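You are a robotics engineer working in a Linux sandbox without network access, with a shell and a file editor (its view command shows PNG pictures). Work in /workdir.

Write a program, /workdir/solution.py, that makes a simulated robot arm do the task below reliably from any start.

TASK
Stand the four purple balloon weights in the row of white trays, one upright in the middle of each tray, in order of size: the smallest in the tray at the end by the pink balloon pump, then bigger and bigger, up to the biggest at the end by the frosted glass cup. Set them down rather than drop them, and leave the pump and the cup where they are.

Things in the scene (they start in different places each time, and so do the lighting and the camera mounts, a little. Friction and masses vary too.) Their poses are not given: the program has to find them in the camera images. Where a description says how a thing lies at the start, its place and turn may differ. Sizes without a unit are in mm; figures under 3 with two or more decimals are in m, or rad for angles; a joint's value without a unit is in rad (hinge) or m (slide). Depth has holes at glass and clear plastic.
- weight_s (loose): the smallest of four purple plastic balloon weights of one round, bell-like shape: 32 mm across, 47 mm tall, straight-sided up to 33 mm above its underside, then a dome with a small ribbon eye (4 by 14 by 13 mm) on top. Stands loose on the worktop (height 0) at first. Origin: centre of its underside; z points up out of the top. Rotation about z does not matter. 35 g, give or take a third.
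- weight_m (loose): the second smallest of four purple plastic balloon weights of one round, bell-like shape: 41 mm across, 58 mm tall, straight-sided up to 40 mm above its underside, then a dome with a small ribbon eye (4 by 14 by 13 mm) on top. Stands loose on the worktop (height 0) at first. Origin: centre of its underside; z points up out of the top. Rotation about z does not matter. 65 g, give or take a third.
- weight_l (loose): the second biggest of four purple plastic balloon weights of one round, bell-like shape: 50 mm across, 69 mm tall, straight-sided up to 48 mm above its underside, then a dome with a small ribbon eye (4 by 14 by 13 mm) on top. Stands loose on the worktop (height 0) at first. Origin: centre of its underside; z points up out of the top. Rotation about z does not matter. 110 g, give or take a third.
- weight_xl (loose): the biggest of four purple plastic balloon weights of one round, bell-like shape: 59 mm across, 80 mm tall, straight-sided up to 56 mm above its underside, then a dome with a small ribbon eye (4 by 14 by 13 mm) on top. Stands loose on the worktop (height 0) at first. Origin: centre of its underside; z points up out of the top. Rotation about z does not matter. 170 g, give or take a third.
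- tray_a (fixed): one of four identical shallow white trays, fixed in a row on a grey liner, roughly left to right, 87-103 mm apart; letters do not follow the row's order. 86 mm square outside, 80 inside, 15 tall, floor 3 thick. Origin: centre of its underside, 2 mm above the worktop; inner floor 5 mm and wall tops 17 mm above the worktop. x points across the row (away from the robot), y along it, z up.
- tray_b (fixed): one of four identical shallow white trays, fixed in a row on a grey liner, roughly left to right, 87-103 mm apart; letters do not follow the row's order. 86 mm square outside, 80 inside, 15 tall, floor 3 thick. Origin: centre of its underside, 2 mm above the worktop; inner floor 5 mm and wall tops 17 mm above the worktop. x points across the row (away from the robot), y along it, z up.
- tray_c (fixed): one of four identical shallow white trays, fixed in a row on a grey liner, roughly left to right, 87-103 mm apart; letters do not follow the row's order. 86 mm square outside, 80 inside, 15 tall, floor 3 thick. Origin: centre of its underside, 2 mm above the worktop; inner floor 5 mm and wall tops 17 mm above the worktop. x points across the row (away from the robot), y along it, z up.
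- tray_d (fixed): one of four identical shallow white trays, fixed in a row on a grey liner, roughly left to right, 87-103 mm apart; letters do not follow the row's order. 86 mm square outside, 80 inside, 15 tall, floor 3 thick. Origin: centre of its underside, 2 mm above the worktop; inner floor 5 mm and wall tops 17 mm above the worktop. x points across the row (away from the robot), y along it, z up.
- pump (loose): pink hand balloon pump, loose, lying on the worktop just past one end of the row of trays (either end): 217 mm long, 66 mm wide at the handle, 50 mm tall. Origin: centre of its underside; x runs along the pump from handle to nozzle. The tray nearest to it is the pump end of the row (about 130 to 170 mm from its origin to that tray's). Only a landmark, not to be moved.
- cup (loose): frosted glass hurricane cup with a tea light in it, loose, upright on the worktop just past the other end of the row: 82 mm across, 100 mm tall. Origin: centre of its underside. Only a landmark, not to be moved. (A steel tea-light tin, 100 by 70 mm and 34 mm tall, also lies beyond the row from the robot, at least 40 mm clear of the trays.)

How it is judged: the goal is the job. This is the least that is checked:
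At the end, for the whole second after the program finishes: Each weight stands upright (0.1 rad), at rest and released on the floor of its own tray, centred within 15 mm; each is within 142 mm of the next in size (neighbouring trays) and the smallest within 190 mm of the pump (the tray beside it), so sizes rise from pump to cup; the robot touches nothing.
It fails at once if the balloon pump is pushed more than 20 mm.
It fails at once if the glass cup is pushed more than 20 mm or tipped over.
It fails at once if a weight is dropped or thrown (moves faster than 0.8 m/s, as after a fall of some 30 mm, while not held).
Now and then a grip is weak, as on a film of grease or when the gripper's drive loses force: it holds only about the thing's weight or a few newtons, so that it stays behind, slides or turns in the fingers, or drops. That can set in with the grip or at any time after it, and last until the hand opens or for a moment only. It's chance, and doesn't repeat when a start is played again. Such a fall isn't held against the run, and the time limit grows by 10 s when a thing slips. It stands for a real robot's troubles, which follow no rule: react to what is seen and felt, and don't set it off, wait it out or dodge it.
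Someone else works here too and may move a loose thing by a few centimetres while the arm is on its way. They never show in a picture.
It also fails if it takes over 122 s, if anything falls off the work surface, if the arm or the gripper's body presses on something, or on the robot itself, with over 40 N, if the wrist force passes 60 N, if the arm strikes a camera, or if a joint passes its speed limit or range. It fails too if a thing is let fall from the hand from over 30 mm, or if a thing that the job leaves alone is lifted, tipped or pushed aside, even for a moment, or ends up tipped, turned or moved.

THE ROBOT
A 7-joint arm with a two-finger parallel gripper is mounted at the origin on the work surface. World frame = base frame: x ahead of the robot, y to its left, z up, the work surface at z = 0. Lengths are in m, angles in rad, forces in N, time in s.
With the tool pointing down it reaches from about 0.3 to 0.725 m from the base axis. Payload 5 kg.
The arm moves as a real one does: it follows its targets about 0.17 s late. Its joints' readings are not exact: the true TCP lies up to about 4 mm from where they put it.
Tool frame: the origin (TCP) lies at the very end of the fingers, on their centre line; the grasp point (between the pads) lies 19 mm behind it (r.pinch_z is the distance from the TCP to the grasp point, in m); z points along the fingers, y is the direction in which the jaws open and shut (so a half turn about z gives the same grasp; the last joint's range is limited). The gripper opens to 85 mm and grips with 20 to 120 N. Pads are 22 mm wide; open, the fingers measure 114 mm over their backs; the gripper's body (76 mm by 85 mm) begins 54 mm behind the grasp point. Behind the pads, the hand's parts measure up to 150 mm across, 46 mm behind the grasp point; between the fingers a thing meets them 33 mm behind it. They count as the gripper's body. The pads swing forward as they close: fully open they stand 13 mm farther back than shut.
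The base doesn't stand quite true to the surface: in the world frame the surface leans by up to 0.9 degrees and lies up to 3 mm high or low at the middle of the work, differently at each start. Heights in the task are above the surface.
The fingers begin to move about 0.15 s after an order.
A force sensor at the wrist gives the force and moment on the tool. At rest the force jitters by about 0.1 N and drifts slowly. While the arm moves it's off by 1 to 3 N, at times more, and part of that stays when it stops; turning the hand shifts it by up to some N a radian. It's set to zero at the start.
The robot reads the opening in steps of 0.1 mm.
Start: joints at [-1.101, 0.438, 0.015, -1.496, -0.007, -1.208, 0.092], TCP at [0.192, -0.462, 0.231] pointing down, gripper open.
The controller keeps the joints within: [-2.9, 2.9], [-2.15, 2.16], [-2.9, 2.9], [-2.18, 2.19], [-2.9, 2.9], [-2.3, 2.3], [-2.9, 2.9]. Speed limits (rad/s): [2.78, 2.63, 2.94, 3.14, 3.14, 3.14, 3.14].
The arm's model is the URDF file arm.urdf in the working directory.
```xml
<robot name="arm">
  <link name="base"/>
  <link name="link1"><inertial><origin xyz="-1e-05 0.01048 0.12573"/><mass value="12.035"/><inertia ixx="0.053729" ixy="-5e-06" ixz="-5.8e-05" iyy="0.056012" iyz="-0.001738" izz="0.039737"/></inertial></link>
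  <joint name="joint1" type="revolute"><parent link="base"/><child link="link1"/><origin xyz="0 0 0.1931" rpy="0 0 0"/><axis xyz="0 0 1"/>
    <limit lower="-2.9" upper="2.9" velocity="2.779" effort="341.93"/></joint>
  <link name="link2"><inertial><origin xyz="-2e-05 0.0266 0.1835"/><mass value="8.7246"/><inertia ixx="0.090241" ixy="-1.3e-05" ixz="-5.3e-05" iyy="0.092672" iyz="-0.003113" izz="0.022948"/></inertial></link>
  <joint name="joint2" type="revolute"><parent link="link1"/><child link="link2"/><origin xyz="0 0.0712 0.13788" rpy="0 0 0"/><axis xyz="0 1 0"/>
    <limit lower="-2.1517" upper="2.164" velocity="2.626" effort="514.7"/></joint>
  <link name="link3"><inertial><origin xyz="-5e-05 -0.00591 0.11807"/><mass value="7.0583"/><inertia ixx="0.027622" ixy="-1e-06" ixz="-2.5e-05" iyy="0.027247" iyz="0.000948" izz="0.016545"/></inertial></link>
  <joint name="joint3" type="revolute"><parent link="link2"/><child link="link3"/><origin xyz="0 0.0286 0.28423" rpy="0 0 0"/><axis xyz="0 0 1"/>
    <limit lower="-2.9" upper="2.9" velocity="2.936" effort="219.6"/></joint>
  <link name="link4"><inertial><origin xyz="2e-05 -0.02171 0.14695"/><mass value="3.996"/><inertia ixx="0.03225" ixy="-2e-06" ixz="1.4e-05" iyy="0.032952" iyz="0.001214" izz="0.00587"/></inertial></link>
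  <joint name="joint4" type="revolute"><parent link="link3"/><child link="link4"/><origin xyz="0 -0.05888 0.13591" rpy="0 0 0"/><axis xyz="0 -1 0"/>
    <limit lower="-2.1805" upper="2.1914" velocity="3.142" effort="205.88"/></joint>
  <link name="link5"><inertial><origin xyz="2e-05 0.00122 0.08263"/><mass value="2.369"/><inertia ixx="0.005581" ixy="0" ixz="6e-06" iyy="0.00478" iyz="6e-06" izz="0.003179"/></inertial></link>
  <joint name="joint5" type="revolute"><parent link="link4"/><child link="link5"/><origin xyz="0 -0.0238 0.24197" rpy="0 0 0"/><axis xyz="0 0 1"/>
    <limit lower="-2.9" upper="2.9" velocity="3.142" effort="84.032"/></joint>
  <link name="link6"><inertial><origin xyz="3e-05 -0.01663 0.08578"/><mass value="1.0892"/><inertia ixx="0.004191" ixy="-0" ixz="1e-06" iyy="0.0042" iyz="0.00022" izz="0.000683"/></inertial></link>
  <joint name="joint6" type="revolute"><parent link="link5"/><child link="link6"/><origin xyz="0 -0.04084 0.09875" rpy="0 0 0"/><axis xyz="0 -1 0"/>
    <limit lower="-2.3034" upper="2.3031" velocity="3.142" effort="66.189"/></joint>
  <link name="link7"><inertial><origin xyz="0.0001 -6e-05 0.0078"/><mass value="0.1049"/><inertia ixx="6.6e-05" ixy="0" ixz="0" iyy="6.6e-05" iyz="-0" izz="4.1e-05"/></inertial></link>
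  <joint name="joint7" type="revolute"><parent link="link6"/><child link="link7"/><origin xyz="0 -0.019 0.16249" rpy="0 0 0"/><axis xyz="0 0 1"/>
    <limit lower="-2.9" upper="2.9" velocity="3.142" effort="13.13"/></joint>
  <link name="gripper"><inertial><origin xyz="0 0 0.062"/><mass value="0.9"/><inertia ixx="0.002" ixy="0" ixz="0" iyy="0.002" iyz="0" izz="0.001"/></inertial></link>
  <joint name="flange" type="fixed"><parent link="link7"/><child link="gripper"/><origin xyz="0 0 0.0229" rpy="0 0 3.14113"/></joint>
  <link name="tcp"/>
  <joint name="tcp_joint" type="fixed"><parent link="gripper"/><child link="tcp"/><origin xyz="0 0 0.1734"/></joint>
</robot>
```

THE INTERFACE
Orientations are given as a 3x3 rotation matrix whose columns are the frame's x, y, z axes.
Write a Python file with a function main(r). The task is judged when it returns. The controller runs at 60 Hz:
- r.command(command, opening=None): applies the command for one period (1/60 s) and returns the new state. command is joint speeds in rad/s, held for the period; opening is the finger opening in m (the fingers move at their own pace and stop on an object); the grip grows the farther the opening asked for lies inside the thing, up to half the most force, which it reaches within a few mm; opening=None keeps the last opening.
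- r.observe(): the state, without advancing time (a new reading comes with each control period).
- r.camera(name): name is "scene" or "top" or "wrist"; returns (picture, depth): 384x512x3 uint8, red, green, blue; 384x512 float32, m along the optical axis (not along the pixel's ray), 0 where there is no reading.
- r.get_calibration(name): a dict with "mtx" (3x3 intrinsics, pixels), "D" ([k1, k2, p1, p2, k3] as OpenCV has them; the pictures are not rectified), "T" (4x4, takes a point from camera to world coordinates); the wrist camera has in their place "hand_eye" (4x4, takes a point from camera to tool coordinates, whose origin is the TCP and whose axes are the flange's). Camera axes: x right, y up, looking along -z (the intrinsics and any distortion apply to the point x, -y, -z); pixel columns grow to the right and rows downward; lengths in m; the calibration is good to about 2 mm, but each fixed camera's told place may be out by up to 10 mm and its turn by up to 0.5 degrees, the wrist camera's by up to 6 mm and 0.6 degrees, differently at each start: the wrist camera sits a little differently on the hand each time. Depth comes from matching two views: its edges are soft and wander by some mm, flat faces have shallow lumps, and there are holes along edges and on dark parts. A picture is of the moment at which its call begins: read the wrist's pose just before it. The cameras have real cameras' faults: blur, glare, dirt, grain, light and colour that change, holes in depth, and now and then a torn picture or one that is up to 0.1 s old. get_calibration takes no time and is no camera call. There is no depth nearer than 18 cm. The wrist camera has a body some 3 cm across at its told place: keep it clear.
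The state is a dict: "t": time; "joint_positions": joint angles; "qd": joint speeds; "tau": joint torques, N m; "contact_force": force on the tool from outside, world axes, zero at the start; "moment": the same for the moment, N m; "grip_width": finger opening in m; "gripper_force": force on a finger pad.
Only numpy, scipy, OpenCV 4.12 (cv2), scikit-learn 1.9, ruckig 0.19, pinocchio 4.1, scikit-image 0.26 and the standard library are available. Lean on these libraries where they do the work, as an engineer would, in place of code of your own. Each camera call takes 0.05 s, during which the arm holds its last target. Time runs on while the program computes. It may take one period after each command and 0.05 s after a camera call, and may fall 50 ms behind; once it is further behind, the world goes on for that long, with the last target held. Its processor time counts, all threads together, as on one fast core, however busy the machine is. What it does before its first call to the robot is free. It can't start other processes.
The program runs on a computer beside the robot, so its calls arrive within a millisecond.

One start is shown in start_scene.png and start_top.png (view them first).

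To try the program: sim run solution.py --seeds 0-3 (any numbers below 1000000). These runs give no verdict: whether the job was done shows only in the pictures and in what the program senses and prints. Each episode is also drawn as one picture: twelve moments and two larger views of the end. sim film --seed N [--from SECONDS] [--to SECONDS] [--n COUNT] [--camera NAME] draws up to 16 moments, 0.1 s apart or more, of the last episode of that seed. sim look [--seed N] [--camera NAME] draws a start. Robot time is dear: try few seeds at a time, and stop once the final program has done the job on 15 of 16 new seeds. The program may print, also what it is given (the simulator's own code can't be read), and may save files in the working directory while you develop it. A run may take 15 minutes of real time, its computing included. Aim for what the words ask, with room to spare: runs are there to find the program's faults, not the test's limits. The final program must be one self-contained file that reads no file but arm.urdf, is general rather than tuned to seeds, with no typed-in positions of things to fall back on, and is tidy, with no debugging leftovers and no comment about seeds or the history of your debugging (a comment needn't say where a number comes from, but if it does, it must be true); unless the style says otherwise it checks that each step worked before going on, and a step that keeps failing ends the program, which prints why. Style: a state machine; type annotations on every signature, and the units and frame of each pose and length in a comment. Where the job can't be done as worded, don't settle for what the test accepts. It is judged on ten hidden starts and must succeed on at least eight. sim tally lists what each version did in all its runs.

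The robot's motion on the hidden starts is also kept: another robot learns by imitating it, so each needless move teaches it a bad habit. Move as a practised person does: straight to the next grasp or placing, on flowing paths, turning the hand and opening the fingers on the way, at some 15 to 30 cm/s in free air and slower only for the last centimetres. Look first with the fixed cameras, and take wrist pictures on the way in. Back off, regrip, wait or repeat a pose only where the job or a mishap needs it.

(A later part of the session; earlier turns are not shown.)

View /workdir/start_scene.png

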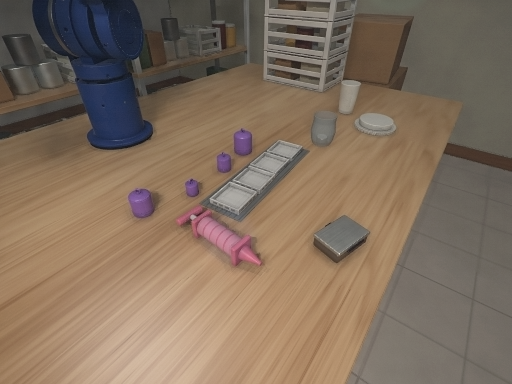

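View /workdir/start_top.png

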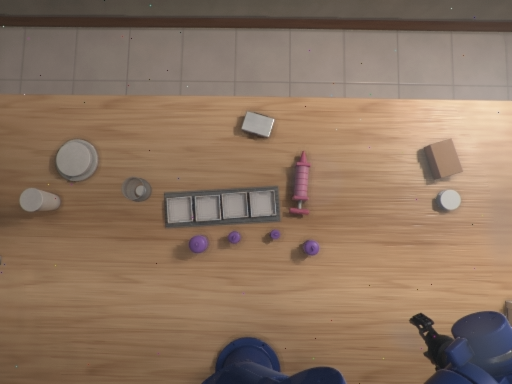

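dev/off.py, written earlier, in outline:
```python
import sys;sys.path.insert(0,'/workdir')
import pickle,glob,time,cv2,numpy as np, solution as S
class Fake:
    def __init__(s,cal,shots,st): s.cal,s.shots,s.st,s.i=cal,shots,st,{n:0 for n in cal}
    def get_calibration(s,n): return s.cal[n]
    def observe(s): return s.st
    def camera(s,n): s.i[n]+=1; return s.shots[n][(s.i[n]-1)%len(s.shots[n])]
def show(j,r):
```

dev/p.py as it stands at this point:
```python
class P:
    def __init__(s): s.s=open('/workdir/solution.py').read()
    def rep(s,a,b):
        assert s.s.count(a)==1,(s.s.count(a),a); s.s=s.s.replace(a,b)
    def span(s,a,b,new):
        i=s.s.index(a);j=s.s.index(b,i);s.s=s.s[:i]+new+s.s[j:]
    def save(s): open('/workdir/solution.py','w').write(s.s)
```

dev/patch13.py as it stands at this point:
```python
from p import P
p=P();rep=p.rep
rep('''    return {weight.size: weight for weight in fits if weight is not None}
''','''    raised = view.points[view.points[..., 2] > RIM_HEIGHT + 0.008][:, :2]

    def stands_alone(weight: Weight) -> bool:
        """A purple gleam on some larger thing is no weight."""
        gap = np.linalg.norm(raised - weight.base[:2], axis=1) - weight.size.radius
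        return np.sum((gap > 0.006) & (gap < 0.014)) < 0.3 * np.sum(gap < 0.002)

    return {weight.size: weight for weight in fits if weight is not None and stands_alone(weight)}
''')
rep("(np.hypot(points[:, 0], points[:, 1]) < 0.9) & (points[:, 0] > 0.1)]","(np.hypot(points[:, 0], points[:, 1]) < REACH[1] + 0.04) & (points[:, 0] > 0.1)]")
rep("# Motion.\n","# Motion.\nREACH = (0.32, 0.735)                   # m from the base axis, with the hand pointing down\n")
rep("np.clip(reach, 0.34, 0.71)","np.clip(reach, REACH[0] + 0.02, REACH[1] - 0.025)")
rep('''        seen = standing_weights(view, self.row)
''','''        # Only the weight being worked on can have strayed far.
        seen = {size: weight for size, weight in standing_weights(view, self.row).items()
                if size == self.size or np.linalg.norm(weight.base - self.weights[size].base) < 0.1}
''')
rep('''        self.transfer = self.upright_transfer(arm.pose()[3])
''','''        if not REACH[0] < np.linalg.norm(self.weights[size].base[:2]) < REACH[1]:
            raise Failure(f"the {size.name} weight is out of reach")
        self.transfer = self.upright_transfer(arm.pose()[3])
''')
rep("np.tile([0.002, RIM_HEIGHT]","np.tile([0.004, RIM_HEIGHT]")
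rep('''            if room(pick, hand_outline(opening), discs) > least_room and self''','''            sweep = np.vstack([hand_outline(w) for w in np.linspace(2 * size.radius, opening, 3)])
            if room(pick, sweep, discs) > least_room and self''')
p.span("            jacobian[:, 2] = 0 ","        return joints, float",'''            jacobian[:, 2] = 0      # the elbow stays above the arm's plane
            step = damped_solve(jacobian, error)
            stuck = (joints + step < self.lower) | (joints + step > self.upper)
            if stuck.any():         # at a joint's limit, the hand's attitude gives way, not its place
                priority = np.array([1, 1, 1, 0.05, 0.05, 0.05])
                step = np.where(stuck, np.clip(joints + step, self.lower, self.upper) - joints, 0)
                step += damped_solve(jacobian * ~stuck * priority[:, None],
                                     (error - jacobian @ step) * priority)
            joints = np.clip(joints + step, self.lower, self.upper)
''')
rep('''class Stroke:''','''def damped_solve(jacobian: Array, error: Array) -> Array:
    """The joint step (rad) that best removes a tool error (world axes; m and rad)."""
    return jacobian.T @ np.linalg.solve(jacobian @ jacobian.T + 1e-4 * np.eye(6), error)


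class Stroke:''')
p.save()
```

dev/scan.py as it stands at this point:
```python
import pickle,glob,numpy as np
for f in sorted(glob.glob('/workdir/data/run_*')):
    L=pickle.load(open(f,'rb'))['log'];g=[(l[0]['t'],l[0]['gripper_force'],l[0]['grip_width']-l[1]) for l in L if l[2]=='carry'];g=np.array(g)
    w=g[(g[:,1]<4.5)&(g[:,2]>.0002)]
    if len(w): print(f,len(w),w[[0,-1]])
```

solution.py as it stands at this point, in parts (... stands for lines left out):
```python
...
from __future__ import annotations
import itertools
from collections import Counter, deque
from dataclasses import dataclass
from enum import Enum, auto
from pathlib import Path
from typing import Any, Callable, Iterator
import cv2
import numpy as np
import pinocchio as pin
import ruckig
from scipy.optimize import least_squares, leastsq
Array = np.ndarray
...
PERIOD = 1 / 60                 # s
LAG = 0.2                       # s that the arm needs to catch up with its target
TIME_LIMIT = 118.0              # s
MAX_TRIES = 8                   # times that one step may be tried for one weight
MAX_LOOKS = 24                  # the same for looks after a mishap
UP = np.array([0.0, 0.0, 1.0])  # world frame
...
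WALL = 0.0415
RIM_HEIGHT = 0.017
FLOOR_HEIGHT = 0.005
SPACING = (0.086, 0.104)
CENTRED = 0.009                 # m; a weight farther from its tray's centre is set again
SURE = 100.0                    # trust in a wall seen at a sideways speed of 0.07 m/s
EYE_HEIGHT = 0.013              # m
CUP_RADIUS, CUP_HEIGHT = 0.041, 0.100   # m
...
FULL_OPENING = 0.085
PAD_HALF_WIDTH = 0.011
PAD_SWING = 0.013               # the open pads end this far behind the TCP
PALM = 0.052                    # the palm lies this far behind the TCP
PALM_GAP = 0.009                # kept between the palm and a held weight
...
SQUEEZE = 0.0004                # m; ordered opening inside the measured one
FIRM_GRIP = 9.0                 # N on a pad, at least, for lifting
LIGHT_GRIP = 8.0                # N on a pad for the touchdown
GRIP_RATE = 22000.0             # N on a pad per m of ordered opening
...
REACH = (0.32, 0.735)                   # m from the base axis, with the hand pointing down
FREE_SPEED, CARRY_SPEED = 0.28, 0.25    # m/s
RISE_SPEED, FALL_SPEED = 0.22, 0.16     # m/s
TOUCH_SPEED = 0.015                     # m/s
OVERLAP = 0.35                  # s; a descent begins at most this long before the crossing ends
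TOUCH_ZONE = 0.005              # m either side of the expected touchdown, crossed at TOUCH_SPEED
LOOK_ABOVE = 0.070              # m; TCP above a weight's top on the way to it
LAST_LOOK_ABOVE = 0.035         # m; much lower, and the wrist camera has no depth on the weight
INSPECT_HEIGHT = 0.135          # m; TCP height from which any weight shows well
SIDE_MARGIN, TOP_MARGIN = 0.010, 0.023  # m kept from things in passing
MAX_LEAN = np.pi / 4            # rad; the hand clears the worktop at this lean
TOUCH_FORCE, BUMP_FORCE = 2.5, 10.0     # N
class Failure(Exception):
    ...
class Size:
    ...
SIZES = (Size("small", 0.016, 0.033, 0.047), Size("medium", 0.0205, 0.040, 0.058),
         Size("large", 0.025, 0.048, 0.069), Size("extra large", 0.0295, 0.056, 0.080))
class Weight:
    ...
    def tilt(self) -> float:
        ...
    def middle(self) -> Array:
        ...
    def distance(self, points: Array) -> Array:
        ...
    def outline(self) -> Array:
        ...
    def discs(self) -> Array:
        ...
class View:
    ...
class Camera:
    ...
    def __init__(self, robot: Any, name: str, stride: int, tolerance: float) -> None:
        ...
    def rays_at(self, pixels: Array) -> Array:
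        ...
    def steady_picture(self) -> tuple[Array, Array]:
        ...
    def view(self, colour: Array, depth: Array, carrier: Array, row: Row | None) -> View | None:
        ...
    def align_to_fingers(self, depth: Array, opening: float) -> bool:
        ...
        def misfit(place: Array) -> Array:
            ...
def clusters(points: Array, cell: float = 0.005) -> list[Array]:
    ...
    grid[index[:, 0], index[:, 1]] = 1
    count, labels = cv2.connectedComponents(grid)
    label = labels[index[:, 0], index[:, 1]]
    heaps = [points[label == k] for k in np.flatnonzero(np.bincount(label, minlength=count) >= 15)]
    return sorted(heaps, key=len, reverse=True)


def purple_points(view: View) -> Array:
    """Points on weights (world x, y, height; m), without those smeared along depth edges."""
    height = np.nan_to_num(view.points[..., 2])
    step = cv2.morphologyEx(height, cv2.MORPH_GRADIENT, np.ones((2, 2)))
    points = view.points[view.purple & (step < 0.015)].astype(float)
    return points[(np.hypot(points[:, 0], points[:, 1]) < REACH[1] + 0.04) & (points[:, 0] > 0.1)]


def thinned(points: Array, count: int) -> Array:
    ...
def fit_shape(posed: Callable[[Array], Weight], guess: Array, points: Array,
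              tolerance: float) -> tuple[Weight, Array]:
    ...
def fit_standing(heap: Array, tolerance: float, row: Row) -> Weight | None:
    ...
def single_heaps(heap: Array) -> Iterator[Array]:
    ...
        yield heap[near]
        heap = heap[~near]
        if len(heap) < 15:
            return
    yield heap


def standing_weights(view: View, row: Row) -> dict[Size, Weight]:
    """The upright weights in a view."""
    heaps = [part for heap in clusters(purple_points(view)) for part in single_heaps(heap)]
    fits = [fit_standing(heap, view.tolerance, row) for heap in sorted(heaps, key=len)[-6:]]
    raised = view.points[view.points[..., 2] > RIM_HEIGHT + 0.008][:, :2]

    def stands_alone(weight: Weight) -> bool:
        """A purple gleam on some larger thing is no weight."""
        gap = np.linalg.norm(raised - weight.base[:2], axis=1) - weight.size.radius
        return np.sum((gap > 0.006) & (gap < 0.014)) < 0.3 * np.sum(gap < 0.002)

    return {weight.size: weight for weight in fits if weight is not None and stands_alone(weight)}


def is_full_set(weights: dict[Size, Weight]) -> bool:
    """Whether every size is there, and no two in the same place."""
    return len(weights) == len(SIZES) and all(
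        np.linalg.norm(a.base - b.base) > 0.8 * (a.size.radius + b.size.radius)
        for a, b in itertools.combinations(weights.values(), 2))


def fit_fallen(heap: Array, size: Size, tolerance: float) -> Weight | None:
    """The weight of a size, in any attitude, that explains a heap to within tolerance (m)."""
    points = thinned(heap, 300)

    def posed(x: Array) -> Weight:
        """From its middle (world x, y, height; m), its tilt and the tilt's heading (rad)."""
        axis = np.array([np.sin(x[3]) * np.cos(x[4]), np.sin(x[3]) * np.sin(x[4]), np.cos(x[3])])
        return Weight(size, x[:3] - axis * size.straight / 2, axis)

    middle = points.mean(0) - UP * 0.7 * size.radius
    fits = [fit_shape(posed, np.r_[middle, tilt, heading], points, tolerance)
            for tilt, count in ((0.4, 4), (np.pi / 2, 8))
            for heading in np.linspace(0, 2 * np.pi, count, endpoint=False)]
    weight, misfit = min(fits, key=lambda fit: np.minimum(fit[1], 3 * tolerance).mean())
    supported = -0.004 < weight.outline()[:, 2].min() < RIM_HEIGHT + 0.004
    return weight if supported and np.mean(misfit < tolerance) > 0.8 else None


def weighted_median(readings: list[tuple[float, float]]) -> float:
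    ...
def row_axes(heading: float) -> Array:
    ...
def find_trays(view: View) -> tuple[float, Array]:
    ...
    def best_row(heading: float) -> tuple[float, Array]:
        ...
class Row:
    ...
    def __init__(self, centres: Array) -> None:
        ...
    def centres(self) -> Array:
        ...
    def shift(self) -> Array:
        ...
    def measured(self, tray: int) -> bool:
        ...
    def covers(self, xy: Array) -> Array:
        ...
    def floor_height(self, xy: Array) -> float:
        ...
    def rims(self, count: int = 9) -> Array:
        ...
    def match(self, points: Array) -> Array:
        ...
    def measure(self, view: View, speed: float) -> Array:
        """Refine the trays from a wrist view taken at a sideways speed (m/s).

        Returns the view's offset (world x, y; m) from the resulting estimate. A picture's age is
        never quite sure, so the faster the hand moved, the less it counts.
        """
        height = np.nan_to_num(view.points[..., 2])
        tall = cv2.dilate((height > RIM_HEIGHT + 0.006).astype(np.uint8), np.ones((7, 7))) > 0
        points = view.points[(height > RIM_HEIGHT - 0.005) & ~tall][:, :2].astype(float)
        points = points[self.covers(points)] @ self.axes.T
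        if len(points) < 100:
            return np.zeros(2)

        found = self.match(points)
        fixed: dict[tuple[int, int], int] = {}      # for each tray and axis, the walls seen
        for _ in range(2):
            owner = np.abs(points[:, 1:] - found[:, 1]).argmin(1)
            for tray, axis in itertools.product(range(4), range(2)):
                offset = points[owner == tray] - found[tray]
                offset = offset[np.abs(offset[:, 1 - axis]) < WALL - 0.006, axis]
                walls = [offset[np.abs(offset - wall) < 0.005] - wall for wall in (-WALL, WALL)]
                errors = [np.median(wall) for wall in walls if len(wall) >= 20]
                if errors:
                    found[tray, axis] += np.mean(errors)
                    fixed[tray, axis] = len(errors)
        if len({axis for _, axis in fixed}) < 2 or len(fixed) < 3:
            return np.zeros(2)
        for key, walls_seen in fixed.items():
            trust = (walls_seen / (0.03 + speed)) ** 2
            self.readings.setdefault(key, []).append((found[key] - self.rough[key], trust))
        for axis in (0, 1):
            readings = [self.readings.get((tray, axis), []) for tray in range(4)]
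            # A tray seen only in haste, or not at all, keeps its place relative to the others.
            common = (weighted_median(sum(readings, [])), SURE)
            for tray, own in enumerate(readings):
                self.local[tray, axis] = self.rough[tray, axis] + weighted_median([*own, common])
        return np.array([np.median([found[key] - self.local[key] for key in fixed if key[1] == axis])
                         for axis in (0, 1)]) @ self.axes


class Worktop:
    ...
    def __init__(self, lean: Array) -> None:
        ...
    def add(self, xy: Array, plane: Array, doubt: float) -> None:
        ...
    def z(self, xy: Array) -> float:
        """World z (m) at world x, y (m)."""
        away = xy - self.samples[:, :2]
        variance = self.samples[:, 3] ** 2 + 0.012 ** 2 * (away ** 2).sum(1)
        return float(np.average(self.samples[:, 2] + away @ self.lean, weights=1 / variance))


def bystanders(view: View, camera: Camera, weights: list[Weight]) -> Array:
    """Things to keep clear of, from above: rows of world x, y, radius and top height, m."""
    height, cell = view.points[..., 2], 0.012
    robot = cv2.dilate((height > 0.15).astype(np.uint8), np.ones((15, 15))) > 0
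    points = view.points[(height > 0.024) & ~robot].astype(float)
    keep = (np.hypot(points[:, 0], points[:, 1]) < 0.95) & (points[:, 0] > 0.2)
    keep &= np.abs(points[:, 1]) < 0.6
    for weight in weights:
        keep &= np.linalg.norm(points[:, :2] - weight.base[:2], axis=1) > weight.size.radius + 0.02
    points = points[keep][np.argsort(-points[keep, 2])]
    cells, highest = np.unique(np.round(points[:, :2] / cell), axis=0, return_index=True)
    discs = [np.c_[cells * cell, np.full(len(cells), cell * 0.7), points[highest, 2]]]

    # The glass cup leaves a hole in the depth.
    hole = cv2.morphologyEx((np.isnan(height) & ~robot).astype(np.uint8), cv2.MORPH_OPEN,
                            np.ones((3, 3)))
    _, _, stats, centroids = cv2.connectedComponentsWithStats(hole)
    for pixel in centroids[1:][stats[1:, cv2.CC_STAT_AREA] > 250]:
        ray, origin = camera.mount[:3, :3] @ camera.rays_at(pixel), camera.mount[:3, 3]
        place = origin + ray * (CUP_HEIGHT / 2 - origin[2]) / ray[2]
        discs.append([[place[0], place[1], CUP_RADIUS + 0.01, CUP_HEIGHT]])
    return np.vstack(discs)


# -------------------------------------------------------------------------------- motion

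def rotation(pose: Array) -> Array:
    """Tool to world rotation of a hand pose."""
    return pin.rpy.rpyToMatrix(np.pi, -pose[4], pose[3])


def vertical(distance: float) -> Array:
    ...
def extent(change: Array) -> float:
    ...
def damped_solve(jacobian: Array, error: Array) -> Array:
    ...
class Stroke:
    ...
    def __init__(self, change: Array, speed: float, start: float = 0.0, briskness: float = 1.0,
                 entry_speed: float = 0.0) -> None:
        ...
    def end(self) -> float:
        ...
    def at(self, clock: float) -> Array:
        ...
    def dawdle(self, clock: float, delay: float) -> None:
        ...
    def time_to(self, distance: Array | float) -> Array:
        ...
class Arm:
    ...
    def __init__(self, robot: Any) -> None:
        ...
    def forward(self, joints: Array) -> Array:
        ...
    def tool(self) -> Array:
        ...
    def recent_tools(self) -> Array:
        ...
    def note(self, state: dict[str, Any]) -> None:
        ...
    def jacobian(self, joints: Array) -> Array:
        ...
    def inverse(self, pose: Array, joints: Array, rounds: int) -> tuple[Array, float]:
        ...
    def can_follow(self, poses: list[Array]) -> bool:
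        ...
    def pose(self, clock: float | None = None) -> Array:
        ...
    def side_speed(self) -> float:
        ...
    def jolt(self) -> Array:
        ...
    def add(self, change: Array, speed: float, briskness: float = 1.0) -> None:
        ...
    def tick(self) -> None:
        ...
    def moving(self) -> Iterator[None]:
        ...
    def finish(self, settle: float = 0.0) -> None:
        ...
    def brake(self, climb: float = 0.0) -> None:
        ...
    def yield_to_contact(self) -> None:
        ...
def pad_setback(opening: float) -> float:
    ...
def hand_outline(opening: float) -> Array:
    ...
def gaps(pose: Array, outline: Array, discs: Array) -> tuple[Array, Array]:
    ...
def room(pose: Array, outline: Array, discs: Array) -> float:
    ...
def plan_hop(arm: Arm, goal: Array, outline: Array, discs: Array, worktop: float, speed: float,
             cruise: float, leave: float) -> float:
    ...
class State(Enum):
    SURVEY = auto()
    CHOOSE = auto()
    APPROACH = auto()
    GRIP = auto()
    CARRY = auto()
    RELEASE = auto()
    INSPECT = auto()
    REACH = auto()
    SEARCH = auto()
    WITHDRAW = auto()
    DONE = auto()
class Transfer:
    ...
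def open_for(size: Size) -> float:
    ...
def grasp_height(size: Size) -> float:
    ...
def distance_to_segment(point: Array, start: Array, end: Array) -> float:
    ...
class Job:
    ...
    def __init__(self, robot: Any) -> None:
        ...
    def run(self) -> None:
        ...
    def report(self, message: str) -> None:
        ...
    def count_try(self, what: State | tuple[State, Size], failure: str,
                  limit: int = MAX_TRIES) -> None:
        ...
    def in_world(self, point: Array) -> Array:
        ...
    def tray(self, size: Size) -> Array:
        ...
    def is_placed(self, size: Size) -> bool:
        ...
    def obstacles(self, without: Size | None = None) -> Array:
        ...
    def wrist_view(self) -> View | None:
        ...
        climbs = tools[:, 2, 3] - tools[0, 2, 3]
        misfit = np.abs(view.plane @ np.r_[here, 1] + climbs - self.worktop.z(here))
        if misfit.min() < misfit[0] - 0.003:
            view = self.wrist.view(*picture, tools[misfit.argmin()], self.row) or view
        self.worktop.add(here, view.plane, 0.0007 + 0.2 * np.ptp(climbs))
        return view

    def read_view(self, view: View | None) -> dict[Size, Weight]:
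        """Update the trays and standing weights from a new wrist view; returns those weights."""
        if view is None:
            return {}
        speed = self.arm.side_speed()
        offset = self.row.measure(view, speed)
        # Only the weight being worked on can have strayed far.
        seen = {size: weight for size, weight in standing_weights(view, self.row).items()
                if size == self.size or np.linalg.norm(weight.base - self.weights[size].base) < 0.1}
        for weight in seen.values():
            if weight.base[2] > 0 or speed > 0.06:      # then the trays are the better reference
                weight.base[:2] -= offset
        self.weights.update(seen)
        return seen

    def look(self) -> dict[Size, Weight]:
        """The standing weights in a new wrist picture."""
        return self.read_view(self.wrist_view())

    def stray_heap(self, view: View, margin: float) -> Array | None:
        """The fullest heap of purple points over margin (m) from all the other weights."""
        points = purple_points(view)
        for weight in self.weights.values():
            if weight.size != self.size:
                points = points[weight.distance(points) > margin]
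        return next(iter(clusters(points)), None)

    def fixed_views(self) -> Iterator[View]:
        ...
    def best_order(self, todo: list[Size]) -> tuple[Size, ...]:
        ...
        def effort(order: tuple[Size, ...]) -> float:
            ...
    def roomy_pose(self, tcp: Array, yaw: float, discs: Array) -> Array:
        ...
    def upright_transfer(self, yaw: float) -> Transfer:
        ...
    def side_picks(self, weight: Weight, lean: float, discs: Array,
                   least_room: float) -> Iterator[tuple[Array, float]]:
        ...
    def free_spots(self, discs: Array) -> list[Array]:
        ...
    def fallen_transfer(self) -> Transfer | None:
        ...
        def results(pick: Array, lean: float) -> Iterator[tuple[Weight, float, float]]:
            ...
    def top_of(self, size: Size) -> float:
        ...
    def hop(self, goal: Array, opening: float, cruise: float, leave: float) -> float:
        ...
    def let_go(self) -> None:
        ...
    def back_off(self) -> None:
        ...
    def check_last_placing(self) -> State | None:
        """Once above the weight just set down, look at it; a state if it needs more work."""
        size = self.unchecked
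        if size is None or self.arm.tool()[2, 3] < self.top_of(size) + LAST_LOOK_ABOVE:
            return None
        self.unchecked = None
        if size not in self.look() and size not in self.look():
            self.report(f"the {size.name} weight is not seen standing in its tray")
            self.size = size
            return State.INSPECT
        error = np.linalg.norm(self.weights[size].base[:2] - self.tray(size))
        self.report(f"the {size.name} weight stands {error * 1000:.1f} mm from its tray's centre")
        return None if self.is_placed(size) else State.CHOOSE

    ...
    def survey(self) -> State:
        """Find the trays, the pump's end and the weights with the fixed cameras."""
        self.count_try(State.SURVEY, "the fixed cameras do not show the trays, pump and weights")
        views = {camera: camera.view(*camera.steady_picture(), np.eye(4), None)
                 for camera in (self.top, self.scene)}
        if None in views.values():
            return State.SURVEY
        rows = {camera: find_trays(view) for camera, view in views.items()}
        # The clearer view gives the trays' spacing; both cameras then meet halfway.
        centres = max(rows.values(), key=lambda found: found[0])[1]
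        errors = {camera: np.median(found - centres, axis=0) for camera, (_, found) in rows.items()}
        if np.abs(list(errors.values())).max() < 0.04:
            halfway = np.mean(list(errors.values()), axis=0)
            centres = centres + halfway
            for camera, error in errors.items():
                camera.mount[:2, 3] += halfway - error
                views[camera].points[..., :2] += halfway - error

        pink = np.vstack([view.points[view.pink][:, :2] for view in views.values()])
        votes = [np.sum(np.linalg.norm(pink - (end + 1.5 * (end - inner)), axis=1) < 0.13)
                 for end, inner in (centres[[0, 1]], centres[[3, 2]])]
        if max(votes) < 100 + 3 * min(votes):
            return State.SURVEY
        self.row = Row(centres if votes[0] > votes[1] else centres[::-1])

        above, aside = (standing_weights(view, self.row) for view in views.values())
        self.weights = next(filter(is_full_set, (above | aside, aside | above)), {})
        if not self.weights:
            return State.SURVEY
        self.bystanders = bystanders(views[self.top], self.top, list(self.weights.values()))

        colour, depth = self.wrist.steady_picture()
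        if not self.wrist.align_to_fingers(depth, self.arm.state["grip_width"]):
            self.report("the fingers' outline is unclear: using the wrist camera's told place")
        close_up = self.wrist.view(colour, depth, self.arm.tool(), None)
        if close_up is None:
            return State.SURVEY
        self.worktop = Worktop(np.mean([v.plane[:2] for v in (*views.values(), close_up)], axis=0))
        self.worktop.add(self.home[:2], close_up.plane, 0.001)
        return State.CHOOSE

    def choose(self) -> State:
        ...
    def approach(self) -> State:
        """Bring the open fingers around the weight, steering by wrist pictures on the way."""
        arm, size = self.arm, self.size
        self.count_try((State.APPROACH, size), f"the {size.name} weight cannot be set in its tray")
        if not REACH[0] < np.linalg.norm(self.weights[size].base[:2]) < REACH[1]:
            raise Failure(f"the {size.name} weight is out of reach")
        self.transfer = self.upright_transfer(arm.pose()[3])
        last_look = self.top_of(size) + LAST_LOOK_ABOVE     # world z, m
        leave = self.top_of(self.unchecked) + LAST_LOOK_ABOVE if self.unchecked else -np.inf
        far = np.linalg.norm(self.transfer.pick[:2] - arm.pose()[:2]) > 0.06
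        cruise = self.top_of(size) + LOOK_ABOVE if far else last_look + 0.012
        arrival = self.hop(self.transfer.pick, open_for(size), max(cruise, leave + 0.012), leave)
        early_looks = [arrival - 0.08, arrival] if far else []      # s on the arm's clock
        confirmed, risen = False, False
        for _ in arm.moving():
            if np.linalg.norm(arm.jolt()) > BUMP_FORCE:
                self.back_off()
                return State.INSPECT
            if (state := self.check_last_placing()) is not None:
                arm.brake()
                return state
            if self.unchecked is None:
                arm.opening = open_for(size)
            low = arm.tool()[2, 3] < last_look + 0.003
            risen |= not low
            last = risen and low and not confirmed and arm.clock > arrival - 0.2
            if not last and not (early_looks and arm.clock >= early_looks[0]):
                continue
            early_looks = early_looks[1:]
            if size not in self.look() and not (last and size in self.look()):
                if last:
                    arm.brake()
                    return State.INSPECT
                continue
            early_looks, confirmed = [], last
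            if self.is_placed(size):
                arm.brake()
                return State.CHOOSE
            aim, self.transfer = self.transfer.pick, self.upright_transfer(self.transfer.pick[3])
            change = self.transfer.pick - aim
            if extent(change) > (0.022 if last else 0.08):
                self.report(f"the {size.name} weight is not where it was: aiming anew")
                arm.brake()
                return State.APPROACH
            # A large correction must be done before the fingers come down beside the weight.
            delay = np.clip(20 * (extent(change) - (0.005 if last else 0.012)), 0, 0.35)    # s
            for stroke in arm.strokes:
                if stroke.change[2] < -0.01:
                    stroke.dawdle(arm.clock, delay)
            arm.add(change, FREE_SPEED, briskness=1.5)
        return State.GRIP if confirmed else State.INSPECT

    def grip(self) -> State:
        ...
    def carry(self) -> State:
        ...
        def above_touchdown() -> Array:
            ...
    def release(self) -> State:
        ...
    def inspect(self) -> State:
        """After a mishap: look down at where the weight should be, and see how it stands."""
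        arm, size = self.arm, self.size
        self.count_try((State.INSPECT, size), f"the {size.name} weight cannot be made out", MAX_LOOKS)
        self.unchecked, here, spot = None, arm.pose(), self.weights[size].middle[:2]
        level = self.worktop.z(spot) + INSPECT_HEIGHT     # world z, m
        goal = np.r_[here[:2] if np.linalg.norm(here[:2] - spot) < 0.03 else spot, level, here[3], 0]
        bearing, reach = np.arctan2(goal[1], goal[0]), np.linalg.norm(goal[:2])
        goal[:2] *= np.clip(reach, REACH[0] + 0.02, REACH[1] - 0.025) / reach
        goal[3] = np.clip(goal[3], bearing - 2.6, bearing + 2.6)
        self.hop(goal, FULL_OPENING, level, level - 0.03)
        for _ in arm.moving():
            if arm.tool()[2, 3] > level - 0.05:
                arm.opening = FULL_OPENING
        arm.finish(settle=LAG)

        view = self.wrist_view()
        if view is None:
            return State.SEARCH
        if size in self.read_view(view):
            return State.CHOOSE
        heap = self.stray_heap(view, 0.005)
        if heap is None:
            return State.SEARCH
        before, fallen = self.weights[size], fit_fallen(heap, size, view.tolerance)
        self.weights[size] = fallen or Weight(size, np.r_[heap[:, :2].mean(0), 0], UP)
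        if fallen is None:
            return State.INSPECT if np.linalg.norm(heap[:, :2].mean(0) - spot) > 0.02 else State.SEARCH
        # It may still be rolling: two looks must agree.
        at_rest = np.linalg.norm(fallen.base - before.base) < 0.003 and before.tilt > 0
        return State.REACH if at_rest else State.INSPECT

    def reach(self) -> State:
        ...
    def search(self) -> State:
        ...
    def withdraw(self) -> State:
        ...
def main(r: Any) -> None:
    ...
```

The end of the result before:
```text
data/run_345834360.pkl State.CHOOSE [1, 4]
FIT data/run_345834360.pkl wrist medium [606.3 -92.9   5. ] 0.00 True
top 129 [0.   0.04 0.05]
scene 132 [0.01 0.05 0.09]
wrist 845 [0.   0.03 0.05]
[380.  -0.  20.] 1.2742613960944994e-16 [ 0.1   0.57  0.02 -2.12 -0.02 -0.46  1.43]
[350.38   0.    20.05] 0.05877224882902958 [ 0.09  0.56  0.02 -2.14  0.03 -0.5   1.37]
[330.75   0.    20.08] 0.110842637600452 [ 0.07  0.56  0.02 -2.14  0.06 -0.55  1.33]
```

```bash
cd /workdir; cat > dev/v10.py <<'E'
import sys;sys.path.insert(0,'/workdir/dev')
from off import *
N=['top','scene','wrist'];d=pickle.load(open('data/run_345834360.pkl','rb'))
r=Fake(d['cal'],{n:[(p[2],p[3]) for p in d['pics'] if p[0]==n and p[4]=='survey'] for n in N},d['pics'][0][1]);j=S.Job(r);j.survey()
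v=j.top.view(*j.top.steady_picture(),np.eye(4),None)
h=cv2.applyColorMap(np.clip((np.nan_to_num(v.points[...,2])+.005)/0.08*255,0,255).astype('uint8'),cv2.COLORMAP_TURBO);h[np.isnan(v.points[...,2])]=0;h[v.purple]=255
print(j.bystanders[j.bystanders[:,2]>.02]*1e3)
cv2.imwrite('pics/r.png',np.hstack([show(j,r),cv2.resize(h,None,fx=2,fy=2)[180:600,200:824]]))
E
python3 dev/v10.py
```

View /workdir/pics/r.png

```text
[[ 873.7 -632.4   51.   100. ]
 [ 879.1 -458.5   51.   100. ]
 [ 842.2  110.1   51.   100. ]
 [ 790.2  -69.9   51.   100. ]
 [ 600.6  -89.    51.   100. ]
 [ 562.8 -542.4   51.   100. ]
 [ 471.5  633.3   51.   100. ]
 [ 390.8 -485.8   51.   100. ]
 [ 434.7  335.6   51.   100. ]
 [ 318.2  -97.1   51.   100. ]
 [ 345.1 -805.7   51.   100. ]
 [ 256.5 -368.9   51.   100. ]
 [ 314.1 -620.7   51.   100. ]
 [ 240.8  801.2   51.   100. ]
 [ 151.  -150.7   51.   100. ]
 [ 120.5 -279.6   51.   100. ]]
```

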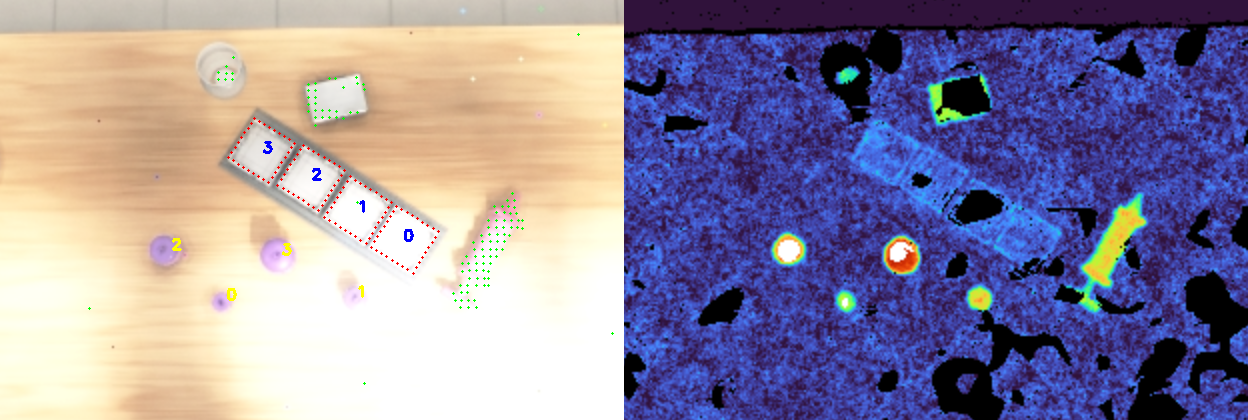

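```bash
cd /workdir; cat > dev/patch14.py <<'E'
from p import P
p=P();rep=p.rep
rep("< 0.3 * np.sum(gap < 0.002)","< 0.2 * np.sum(gap < 0.002)")
p.span("def standing_weights","    raised = view.points[view",'''def standing_weights(view: View, row: Row, by_colour: bool = True) -> dict[Size, Weight]:
    """The upright weights in a view; where glare has washed colours out, shape alone must do."""
    mask = view.purple if by_colour else view.points[..., 2] > RIM_HEIGHT + 0.005
    heaps = [part for heap in clusters(masked_points(view, mask)) for part in single_heaps(heap)]
    heaps = sorted(heaps, key=len)[-6 if by_colour else 0:]
    fits = [fit_standing(heap, view.tolerance, row) for heap in heaps]
''')
p.span("def purple_points","    height = np.nan_to_num(view.points[..., 2])\n    step",'''def masked_points(view: View, mask: Array) -> Array:
    """Points (world x, y, height; m) within reach, without those smeared along depth edges."""
''')
rep("view.points[view.purple & (step < 0.015)]","view.points[mask & (step < 0.015) & (height < 0.12)]")
rep("points = purple_points(view)\n","points = masked_points(view, view.purple)\n")
rep('''    def read_view(self, view: View | None) -> dict[Size, Weight]:
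        """Update the trays and standing weights from a new wrist view; returns those weights."""
        if view is None:
            return {}
''','''    def read_view(self, view: View | None, wanted: Size | None) -> bool:
        """Update trays and standing weights from a new wrist view; True if it shows the wanted."""
        if view is None:
            return False
''')
rep('''        # Only the weight being worked on can have strayed far.
        seen = {size: weight for size, weight in standing_weights(view, self.row).items()
                if size == self.size or np.linalg.norm(weight.base - self.weights[size].base) < 0.1}
''','''        seen = standing_weights(view, self.row)
        if wanted is not None and wanted not in seen:
            seen = standing_weights(view, self.row, by_colour=False) | seen
        # Only the wanted weight can have strayed far.
        seen = {size: weight for size, weight in seen.items()
                if size == wanted or np.linalg.norm(weight.base - self.weights[size].base) < 0.1}
''')
rep('''        return seen

    def look(self) -> dict[Size, Weight]:
        """The standing weights in a new wrist picture."""
        return self.read_view(self.wrist_view())
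''','''        return wanted in seen

    def sees(self, size: Size) -> bool:
        """Whether a new wrist picture shows this weight standing."""
        return self.read_view(self.wrist_view(), size)
''')
rep("if size not in self.look() and size not in self.look():","if not self.sees(size) and not self.sees(size):     # a picture may be torn")
rep("if size not in self.look() and not (last and size in self.look()):","if not self.sees(size) and not (last and self.sees(size)):")
rep("                self.look()\n","                self.read_view(self.wrist_view(), None)\n")
rep("if size in self.read_view(view):","if self.read_view(view, size):")
p.span("        above, aside = (standing","        colour, depth = self.wrist.steady",'''        self.weights = find_weights(list(views.values()), self.row)
        if not self.weights:
            return State.SURVEY
        self.bystanders = np.vstack([bystanders(views[self.top], list(self.weights.values())),
                                     find_cup(views, self.row)])

''')
rep('''def fit_fallen(''','''def find_weights(views: list[View], row: Row) -> dict[Size, Weight]:
    """All four weights from the two fixed views, or none."""
    first, second = (standing_weights(view, row) for view in views)
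    choices = itertools.chain(
        (first | second, second | first),
        (standing_weights(view, row, by_colour=False) | first | second for view in views))
    return next(filter(is_full_set, choices), {})


def fit_fallen(''')
rep("def bystanders(view: View, camera: Camera, weights","def bystanders(view: View, weights")
p.span("    discs = [np.c_[cells * cell","# -------------------------------------------------------------------------------- motion",'''    return np.c_[cells * cell, np.full(len(cells), cell * 0.7), points[highest, 2]]


def find_cup(views: dict[Camera, View], row: Row) -> Array:
    """The cup (world x, y, radius, height; m): where both cameras lack depth, past the row's end."""
    cell, count = 0.008, 44         # a map around the place one spacing and a half past the row
    corner = 2.5 * row.centres[3] - 1.5 * row.centres[2] - cell * count / 2
    votes = np.zeros((count, count), np.float32)
    for camera, view in views.items():
        rays = camera.rays[np.isnan(view.points[..., 2])] @ camera.mount[:3, :3].T
        origin, rays = camera.mount[:3, 3], rays[rays[:, 2] < -0.1]
        xy = origin[:2] + rays[:, :2] * (CUP_HEIGHT / 2 - origin[2]) / rays[:, 2:]
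        votes += np.histogram2d(*((xy - corner) / cell).T, count, [(0, count)] * 2)[0] > 1
    places = corner + (np.moveaxis(np.mgrid[:count, :count], 0, -1) + 0.5) * cell
    score = cv2.blur(votes ** 2, (11, 11), borderType=cv2.BORDER_CONSTANT) * ~row.covers(places)
    return np.r_[places.reshape(-1, 2)[score.argmax()], CUP_RADIUS + 0.012, CUP_HEIGHT]


''')
p.save()
E
python3 dev/patch14.py; cat > dev/v11.py <<'E'
import sys;sys.path.insert(0,'/workdir/dev')
from off import *
N=['top','scene','wrist'];A=[];seen=[]
for f in sorted(glob.glob('data/run_*')):
    d=pickle.load(open(f,'rb'))
    r=Fake(d['cal'],{n:[(p[2],p[3]) for p in d['pics'] if p[0]==n and p[4]=='survey'] for n in N},d['pics'][0][1]);j=S.Job(r);t=time.process_time();j.survey();t=time.process_time()-t
    c=j.row.centres
    if any(np.abs(c-x).max()<.008 for x in seen): continue
    seen.append(c);o=[]
    for cam in (j.top,j.scene):
        g=S.standing_weights(cam.view(*cam.steady_picture(),np.eye(4),None),j.row,False);o.append(''.join('-' if s not in g else 'Y' if np.linalg.norm(g[s].base-j.weights[s].base)<.012 else 'X' for s in S.SIZES))
    print(o,'%.2f'%t,end='; ')
    im=show(j,r);C=r.cal['top'];Ti=np.linalg.inv(j.top.mount);P=(Ti[:3,:3]@np.r_[j.bystanders[-1,:2],.05]+Ti[:3,3])*[1,-1,-1];u=(C['mtx']@P/P[2])[:2]*2-[200,180]
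    im=im.copy();cv2.circle(im,tuple(u.astype(int).tolist()),32,(255,0,0),2);A.append(cv2.resize(im,(390,262),interpolation=cv2.INTER_AREA))
A+=[A[0]*0]*(-len(A)%4);cv2.imwrite('pics/r.png',np.vstack([np.hstack(A[i:i+4]) for i in range(0,len(A),4)]))
E
OMP_NUM_THREADS=1 python3 dev/v11.py
```

View /workdir/pics/r.png

```text
['YYYY', 'YYYY'] 0.65; ['YYYY', 'YYYY'] 0.42; ['YYYY', 'YYYY'] 0.59; ['YYYY', 'YYYY'] 0.47; ['YYYY', 'YYYY'] 0.77; ['YYYY', 'YYYY'] 0.69; ['YYYY', 'YYYY'] 0.77; ['YYYY', 'YYYY'] 0.45; ['YYYY', 'YYYY'] 0.54; ['YYYY', 'YYYY'] 0.45; ['YYYY', 'YYYY'] 0.45; ['YYYY', 'YYYY'] 0.78; ['YYYY', 'YYYY'] 0.70; ['YYYY', 'YYYY'] 0.63; ['YYYY', 'YYYY'] 0.51; ['YYYY', 'YYYY'] 0.47; ['YYYY', 'YYYY'] 0.48; ['YYYY', 'YYYY'] 0.48; ['YYYY', 'YYYY'] 0.41; ['YYYY', 'YYYY'] 0.42; ['YYYY', 'YYYY'] 0.48; ['YYYY', 'YYYY'] 0.52; ['YYYY', 'YYYY'] 0.50; ['YYYY', 'YYYY'] 0.50; ['YYYY', 'YYYY'] 0.78; ['YYYY', 'YYYY'] 0.77; ['YYYY', 'YYYY'] 0.75;
```

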